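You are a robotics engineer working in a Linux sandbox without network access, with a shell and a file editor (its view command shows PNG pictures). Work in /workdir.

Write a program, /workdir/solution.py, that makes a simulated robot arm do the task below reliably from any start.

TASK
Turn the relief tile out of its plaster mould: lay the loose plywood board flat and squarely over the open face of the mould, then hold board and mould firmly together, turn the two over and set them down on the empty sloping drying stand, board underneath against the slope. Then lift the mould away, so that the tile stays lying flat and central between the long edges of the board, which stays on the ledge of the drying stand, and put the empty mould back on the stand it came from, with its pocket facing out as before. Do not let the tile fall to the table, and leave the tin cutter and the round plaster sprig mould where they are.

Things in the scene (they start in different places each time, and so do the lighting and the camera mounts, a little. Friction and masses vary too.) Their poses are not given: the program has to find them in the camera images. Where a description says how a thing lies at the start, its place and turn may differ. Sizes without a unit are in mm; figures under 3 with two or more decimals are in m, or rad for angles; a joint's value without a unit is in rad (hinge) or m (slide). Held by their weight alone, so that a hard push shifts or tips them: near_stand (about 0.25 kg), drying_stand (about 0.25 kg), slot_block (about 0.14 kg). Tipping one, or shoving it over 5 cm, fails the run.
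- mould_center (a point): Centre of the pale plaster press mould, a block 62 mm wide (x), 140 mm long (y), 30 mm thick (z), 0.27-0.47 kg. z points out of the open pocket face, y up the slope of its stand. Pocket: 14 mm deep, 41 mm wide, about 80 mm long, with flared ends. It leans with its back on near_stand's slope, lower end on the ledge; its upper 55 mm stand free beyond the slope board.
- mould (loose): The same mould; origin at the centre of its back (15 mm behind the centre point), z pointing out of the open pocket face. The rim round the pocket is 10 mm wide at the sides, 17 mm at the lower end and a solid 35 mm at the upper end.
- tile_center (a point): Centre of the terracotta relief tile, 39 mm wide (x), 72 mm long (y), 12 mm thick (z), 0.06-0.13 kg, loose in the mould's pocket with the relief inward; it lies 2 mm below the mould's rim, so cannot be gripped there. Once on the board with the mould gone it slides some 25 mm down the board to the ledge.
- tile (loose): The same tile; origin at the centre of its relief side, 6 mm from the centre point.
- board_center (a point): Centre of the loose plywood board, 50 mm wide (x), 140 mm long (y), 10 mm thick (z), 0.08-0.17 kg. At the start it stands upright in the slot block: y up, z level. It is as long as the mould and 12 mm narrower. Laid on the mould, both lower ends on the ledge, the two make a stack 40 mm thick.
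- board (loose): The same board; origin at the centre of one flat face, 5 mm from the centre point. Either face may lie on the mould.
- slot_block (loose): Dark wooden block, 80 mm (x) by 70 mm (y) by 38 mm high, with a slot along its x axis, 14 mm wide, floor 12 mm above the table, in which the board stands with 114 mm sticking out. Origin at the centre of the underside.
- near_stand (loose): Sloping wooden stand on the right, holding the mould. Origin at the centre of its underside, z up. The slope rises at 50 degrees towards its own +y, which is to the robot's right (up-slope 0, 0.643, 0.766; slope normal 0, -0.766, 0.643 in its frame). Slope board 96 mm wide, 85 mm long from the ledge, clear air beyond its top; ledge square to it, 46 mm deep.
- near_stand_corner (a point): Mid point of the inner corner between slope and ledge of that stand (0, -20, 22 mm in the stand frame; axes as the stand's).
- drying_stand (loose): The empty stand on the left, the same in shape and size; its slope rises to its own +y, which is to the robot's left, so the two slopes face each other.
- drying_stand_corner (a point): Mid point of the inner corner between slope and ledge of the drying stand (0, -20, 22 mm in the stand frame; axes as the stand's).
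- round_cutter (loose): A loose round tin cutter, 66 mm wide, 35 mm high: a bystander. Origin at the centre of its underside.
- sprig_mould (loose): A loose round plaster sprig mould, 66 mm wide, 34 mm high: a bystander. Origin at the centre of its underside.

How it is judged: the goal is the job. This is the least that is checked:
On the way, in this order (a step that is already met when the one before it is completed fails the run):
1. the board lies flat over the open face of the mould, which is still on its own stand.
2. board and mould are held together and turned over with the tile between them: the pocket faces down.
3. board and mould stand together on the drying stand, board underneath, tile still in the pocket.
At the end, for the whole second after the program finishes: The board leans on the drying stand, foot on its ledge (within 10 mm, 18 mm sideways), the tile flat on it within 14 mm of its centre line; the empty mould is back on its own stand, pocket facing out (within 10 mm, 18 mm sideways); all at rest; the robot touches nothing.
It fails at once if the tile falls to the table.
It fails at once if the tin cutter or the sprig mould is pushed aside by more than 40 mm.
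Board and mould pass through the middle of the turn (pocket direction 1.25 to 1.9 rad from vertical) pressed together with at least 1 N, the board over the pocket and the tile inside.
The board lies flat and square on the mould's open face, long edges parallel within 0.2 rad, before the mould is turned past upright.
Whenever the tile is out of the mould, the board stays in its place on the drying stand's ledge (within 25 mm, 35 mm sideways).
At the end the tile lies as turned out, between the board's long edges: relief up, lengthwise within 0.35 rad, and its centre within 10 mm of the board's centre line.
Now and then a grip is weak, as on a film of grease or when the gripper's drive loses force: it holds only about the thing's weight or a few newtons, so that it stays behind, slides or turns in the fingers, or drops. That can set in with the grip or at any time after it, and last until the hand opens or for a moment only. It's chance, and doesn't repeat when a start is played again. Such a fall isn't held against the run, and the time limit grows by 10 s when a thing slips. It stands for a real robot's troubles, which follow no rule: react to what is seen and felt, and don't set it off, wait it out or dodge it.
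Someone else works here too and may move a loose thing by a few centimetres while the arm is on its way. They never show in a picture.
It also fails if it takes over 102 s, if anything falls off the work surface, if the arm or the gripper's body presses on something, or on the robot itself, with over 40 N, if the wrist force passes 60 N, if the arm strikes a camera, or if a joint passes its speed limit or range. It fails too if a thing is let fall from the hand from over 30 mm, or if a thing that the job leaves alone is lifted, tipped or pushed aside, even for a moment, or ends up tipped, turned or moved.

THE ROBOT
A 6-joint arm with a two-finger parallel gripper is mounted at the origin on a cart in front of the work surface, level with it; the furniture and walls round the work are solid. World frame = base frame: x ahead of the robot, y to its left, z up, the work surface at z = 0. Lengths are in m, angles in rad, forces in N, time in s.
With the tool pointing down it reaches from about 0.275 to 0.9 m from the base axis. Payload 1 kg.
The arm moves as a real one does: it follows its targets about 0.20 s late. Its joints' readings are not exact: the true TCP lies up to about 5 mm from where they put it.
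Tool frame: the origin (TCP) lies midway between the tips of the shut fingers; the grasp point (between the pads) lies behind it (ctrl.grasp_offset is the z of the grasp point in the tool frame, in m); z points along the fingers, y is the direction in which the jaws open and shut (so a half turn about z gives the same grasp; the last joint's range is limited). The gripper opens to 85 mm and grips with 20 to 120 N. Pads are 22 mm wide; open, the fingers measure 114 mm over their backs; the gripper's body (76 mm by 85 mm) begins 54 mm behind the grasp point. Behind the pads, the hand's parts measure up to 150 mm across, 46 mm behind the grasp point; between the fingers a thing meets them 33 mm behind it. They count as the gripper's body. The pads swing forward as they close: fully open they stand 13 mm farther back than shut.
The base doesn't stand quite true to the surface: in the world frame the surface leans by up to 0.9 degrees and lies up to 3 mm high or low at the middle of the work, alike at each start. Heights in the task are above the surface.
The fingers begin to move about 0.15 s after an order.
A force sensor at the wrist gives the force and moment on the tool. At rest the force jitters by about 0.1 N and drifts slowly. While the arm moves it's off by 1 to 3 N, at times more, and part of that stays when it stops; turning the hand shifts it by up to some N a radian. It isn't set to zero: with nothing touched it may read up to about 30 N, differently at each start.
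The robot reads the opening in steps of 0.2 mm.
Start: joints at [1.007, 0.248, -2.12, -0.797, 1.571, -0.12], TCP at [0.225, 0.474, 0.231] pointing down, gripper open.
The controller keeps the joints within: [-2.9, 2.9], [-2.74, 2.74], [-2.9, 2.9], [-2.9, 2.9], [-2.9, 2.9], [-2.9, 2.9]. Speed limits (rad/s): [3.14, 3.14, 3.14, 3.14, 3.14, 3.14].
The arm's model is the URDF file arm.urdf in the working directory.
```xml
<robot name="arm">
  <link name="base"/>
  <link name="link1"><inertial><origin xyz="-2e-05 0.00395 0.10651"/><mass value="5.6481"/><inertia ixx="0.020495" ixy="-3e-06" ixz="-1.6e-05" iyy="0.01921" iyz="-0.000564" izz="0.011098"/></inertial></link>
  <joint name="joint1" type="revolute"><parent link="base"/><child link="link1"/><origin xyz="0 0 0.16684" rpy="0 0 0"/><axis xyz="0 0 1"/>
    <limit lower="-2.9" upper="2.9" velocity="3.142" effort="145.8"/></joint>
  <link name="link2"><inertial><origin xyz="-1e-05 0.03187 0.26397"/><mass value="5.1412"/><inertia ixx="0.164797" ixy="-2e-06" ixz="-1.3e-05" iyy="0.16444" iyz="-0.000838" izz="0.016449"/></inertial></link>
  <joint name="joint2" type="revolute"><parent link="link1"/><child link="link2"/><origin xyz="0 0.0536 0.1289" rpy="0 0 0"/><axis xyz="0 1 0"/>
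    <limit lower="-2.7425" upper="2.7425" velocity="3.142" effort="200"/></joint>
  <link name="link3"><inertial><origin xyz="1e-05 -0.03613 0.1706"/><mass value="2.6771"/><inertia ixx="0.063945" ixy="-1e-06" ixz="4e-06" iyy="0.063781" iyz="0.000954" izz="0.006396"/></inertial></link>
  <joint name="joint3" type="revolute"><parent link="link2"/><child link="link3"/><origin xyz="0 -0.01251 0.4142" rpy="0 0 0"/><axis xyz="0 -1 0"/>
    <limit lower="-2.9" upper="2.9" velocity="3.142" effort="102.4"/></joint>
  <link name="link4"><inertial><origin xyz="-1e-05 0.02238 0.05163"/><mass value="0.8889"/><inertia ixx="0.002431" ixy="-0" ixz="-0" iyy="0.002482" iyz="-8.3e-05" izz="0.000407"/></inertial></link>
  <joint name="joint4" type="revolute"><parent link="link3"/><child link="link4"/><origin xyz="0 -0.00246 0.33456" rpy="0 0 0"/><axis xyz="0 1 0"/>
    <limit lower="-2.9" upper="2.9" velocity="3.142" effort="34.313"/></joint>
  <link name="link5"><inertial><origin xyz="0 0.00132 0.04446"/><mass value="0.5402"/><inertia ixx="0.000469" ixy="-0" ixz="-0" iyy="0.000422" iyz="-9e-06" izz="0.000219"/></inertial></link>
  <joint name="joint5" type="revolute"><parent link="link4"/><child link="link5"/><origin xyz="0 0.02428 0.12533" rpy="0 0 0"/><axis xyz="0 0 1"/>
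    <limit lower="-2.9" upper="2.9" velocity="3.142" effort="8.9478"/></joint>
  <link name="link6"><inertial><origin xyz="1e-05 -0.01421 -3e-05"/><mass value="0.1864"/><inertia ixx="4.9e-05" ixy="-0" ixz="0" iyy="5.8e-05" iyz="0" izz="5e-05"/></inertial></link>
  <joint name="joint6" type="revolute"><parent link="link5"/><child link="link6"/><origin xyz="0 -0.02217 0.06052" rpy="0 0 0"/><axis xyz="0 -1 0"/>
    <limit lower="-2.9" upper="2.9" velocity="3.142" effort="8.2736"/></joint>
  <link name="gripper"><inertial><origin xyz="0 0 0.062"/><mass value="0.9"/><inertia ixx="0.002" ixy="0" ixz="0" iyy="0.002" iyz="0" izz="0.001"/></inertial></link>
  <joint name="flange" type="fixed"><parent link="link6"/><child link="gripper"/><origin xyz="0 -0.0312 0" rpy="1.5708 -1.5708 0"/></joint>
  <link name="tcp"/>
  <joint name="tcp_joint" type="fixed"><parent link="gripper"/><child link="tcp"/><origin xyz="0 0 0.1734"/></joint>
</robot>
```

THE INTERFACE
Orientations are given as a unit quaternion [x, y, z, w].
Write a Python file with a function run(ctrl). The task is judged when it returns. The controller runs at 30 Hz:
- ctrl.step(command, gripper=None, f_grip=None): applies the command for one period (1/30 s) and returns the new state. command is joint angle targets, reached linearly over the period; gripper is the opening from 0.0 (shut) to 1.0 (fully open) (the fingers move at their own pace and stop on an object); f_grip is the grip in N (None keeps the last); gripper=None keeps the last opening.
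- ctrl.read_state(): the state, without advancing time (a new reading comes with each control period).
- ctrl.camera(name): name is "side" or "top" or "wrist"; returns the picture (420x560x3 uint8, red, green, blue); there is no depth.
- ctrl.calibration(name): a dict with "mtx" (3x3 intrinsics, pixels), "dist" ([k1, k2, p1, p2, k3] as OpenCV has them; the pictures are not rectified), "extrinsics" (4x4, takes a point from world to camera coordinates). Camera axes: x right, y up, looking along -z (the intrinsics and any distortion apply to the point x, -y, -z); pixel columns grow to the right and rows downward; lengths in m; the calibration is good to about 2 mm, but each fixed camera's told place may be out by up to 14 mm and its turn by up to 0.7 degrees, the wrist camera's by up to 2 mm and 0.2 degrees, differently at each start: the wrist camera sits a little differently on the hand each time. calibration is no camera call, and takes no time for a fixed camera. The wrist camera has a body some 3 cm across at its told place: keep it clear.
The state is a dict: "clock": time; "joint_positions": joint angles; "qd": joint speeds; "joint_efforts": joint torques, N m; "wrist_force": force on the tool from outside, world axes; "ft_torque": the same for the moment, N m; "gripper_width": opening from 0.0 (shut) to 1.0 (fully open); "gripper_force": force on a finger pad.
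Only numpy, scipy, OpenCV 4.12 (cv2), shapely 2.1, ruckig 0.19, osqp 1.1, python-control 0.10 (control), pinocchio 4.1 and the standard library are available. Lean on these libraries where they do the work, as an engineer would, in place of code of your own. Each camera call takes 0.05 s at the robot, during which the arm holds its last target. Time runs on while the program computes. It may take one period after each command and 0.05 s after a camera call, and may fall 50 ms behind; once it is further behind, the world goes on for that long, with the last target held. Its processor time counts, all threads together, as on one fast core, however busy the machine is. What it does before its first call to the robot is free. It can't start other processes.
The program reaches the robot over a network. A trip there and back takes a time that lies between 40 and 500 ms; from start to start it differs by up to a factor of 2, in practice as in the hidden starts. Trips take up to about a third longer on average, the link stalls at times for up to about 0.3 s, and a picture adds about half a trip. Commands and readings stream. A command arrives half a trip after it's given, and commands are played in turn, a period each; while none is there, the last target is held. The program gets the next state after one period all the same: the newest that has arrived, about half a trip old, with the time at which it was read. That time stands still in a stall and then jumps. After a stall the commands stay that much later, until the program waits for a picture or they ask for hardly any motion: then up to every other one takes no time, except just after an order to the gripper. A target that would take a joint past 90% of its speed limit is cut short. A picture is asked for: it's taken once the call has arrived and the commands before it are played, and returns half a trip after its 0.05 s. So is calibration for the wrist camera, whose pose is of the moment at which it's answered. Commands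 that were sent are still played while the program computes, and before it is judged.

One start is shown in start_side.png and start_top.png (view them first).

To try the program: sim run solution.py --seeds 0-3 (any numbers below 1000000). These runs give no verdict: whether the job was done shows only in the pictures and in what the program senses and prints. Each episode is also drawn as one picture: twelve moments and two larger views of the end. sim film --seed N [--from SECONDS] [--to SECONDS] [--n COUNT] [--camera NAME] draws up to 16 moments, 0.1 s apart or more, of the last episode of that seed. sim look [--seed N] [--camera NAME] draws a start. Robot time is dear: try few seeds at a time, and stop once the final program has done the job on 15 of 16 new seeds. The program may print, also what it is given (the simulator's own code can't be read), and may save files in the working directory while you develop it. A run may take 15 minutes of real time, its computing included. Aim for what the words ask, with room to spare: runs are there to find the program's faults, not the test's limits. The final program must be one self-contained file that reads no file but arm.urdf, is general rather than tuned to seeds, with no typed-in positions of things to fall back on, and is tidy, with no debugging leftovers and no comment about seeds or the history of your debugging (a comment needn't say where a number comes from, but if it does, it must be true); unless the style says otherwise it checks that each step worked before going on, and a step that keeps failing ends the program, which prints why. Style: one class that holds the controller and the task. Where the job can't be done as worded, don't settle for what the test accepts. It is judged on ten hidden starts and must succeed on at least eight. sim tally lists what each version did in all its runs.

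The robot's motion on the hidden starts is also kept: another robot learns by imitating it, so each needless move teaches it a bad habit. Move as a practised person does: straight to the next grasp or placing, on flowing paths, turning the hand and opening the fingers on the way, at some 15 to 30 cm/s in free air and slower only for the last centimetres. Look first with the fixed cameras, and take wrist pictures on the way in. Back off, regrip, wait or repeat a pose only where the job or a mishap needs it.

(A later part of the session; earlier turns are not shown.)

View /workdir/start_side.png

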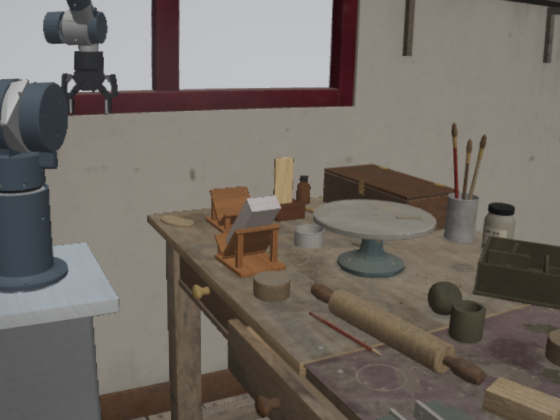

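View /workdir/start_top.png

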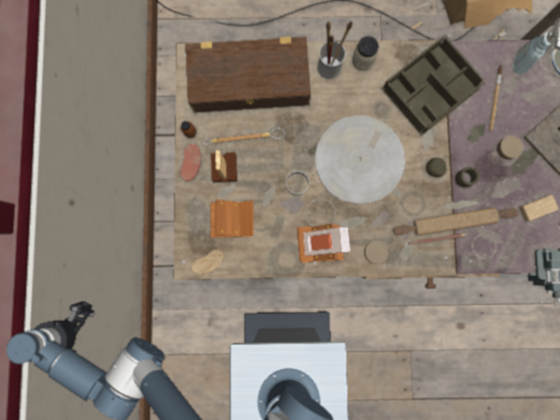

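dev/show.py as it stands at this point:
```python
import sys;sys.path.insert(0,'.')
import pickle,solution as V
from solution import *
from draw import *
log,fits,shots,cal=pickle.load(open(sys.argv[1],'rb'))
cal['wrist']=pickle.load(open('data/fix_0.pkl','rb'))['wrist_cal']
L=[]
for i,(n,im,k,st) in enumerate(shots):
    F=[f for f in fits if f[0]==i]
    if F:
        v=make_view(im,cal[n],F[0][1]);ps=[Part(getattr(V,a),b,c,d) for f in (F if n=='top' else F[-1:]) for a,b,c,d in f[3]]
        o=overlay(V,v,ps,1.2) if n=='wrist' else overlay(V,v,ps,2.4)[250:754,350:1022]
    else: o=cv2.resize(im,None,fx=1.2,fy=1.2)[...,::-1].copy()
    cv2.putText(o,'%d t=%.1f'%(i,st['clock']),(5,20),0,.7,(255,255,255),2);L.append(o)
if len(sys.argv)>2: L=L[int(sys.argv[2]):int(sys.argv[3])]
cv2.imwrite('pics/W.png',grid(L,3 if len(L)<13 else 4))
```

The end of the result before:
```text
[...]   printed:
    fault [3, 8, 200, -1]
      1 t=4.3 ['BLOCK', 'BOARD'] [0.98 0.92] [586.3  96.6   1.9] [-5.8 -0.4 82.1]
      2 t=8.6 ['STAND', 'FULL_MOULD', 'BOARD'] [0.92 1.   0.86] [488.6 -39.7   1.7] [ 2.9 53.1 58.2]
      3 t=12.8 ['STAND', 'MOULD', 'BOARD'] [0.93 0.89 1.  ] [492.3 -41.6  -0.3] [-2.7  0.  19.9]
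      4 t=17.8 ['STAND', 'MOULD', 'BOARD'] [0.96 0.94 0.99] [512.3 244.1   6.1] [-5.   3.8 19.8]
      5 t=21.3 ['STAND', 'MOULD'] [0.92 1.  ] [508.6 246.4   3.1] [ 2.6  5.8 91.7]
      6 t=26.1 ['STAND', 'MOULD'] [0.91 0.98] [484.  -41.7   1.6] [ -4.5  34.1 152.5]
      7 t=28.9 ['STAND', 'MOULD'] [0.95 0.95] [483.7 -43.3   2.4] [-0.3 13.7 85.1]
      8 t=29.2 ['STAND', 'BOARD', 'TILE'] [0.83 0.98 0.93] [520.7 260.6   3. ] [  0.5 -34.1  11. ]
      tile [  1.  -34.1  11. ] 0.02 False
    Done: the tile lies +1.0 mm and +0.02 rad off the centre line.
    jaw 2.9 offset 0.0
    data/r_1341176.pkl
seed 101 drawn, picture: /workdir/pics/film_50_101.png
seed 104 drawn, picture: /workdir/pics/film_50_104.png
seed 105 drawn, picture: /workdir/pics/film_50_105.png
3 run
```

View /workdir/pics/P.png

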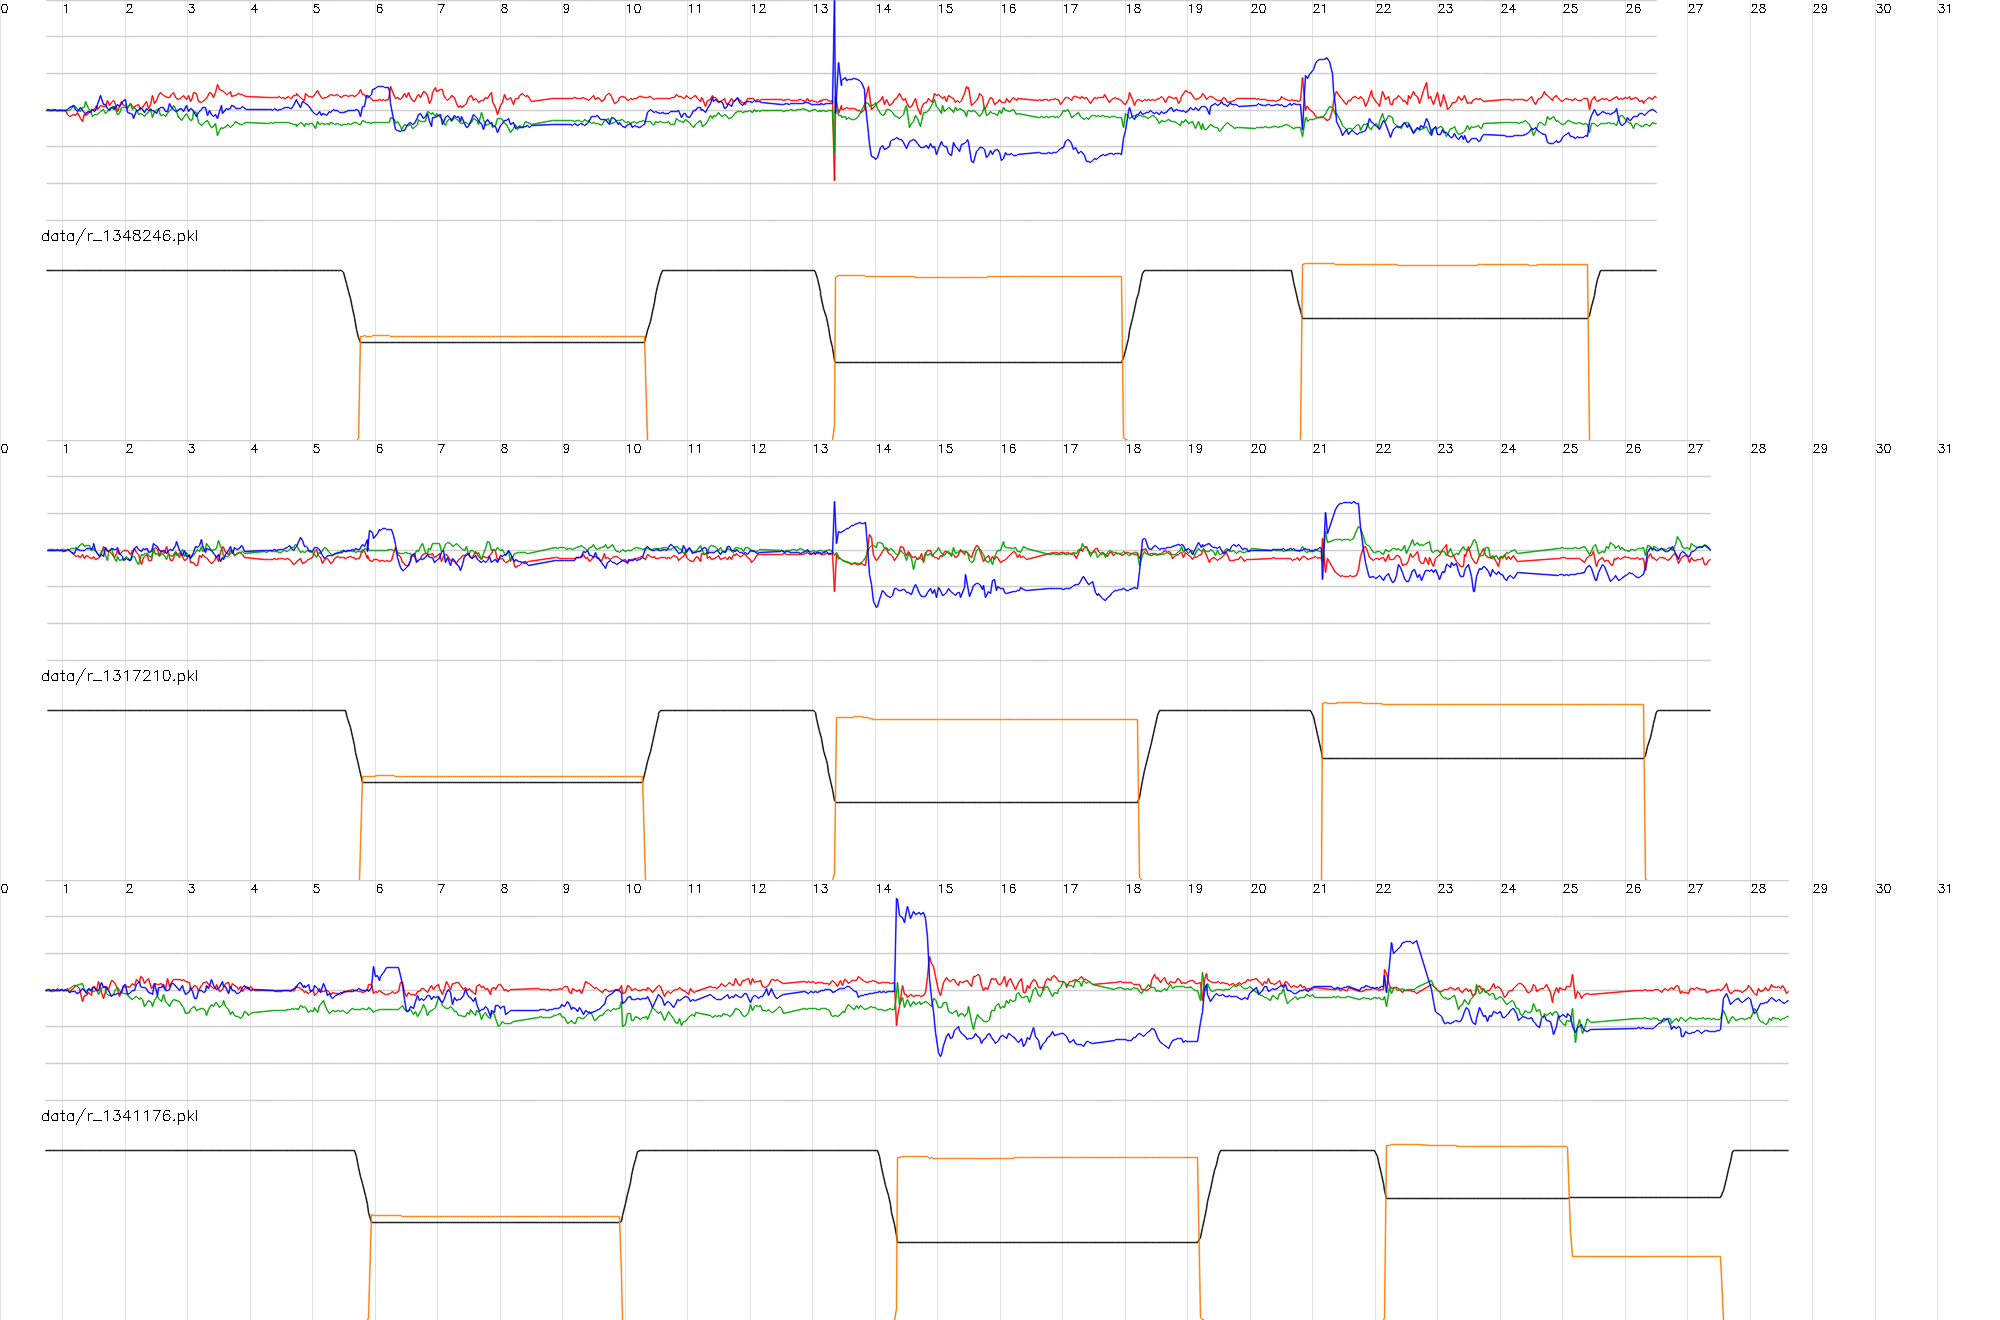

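```bash
cd /workdir && python dev/show.py data/r_1341176.pkl 2 8; cat > dev/inh3.py <<'E'
import sys,pickle,glob
sys.path[:0]=['/workdir']
import numpy as np, solution as S
WC=pickle.load(open('data/fix_0.pkl','rb'))['wrist_cal']
log,fits,shots,cal=pickle.load(open(sys.argv[1],'rb'));i=int(sys.argv[2])
fs=[x for x in fits if x[0]==i];v=S.make_view(shots[i][1],WC,fs[0][1])
p0=fs[0][2][0][1]
for x in fs[:4]+fs[-5:]:
    ps=[S.Part(getattr(S,n),p,s,b) for n,p,s,b in x[3]]
    d=S.between(p0,ps[-1].pose);print(len(fs),np.round(x[4],2),round(S.colour_match(v,ps[-1:]),2),(d[:3,3]*1000).round(1),S.rotation(d).round(3))
E
python dev/inh3.py data/r_1341176.pkl 2
```

View /workdir/pics/W.png

```text
5 [0.77] 0.65 [ 1.9  2.4 -0.1] [-0.002  0.003 -0.004]
5 [0.83] 0.9 [  2.2 -12.5   1.4] [-0.034  0.014  0.003]
5 [0.87] 0.9 [  2.2 -13.    1.6] [-0.033  0.013 -0.   ]
5 [0.84] 0.9 [  2.2 -13.7   1.9] [-0.031  0.011 -0.004]
5 [0.77] 0.65 [ 1.9  2.4 -0.1] [-0.002  0.003 -0.004]
5 [0.83] 0.9 [  2.2 -12.5   1.4] [-0.034  0.014  0.003]
5 [0.87] 0.9 [  2.2 -13.    1.6] [-0.033  0.013 -0.   ]
5 [0.84] 0.9 [  2.2 -13.7   1.9] [-0.031  0.011 -0.004]
5 [0.92 1.   0.86] 0.9 [  2.4 -13.5   1.8] [-0.032  0.013 -0.   ]
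```

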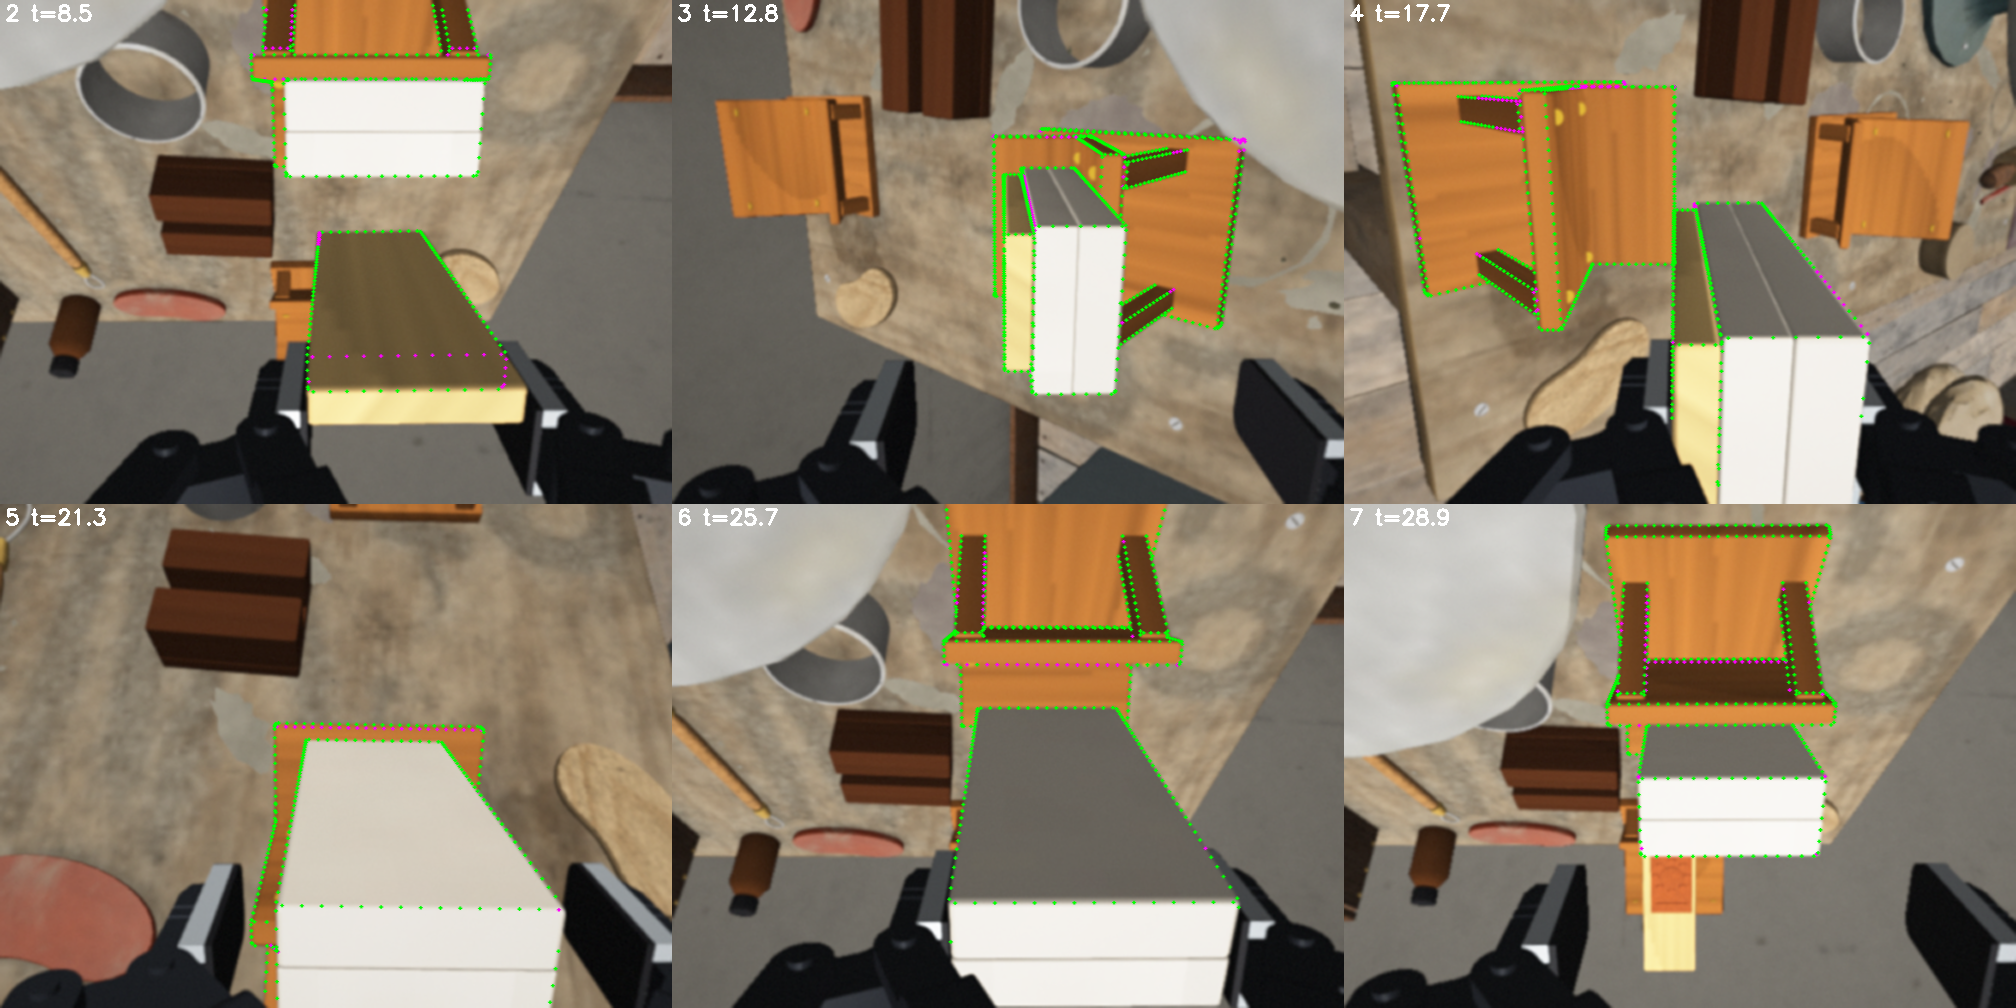

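```bash
cd /workdir && cat dev/show.py; cat dev/inh2.py; cat >> dev/inh3.py <<'E'
sys.path[:0]=['/workdir/dev']
import cv2
from viz import overlay
P=lambda x:[S.Part(getattr(S,n),p,s,b) for n,p,s,b in x]
ims=[overlay(S,v,P(fs[0][2]),2)[300:,400:1000],overlay(S,v,P(fs[0][3]),2)[300:,400:1000]]
ims.append(cv2.cvtColor(cv2.resize(((v.colours[2]+1)*127).astype(np.uint8)*~v.blind,None,fx=2,fy=2)[300:,400:1000],cv2.COLOR_GRAY2BGR))
cv2.imwrite('pics/A.png',np.hstack(ims))
E
python dev/inh3.py data/r_1341176.pkl 2 | tail -1
```

View /workdir/pics/A.png

```text
import sys;sys.path.insert(0,'.')
import pickle,solution as V
from solution import *
from draw import *
log,fits,shots,cal=pickle.load(open(sys.argv[1],'rb'))
cal['wrist']=pickle.load(open('data/fix_0.pkl','rb'))['wrist_cal']
L=[]
for i,(n,im,k,st) in enumerate(shots):
    F=[f for f in fits if f[0]==i]
    if F:
        v=make_view(im,cal[n],F[0][1]);ps=[Part(getattr(V,a),b,c,d) for f in (F if n=='top' else F[-1:]) for a,b,c,d in f[3]]
        o=overlay(V,v,ps,1.2) if n=='wrist' else overlay(V,v,ps,2.4)[250:754,350:1022]
    else: o=cv2.resize(im,None,fx=1.2,fy=1.2)[...,::-1].copy()
    cv2.putText(o,'%d t=%.1f'%(i,st['clock']),(5,20),0,.7,(255,255,255),2);L.append(o)
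if len(sys.argv)>2: L=L[int(sys.argv[2]):int(sys.argv[3])]
cv2.imwrite('pics/W.png',grid(L,3 if len(L)<13 else 4))
exec(open('dev/inh.py').read().split('for fn in')[0])
rng=np.random.default_rng(0)
for fn in sorted(glob.glob('data/r_*')):
  log,fits,shots,cal=pickle.load(open(fn,'rb'));out=[]
  for i,(n,im,k,st) in enumerate(shots):
    w=st['gripper_width']*85
    if n!='wrist' or st['gripper_force']<20: continue
    if (fn[-11:-4],i) in (('1331520',5),('1331520',8),('1344934',7),('1354856',4)): continue
    tool=T.forward(st['joint_positions']);v=make_view(im,wc,tool@T.hand_eye)
    hold=STACK_GRASP if w<44 else BOARD_GRASP if w<55 else MOULD_GRASP;P=tool@np.linalg.inv(hold)
    load=[Part(MOULD,P,IN_HAND),Part(BOARD,P@ON_MOULD,IN_HAND)] if w<44 else [Part(BOARD if w<55 else MOULD,P,IN_HAND)]
    ref=find_in_hand(v,load,tool)
    pads=tool@shift(z=-.015);M=pads@shift(z=-rng.uniform(0,.022))@turn(y=0 if w<44 else -rng.uniform(-.2,.6))@np.linalg.inv(pads)
    t=time.time();p=find_in_hand(v,moved(ref,M),tool);t=time.time()-t;e=between(ref[0].pose,p[0].pose)
    out.append('%d:q%.2f d%.1f a%.2f %.1fs |'%(i,min(fit(v,ref,(3,))[1]),np.linalg.norm(e[:3,3])*1000,np.linalg.norm(rotation(e)),t))
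  print(fn[-11:-4],*out)
5 [0.92 1.   0.86] 0.9 [  2.4 -13.5   1.8] [-0.032  0.013 -0.   ]
Traceback (most recent call last):
  File "/workdir/dev/inh3.py", line 13, in <module>
    from viz import overlay
ModuleNotFoundError: No module named 'viz'
```

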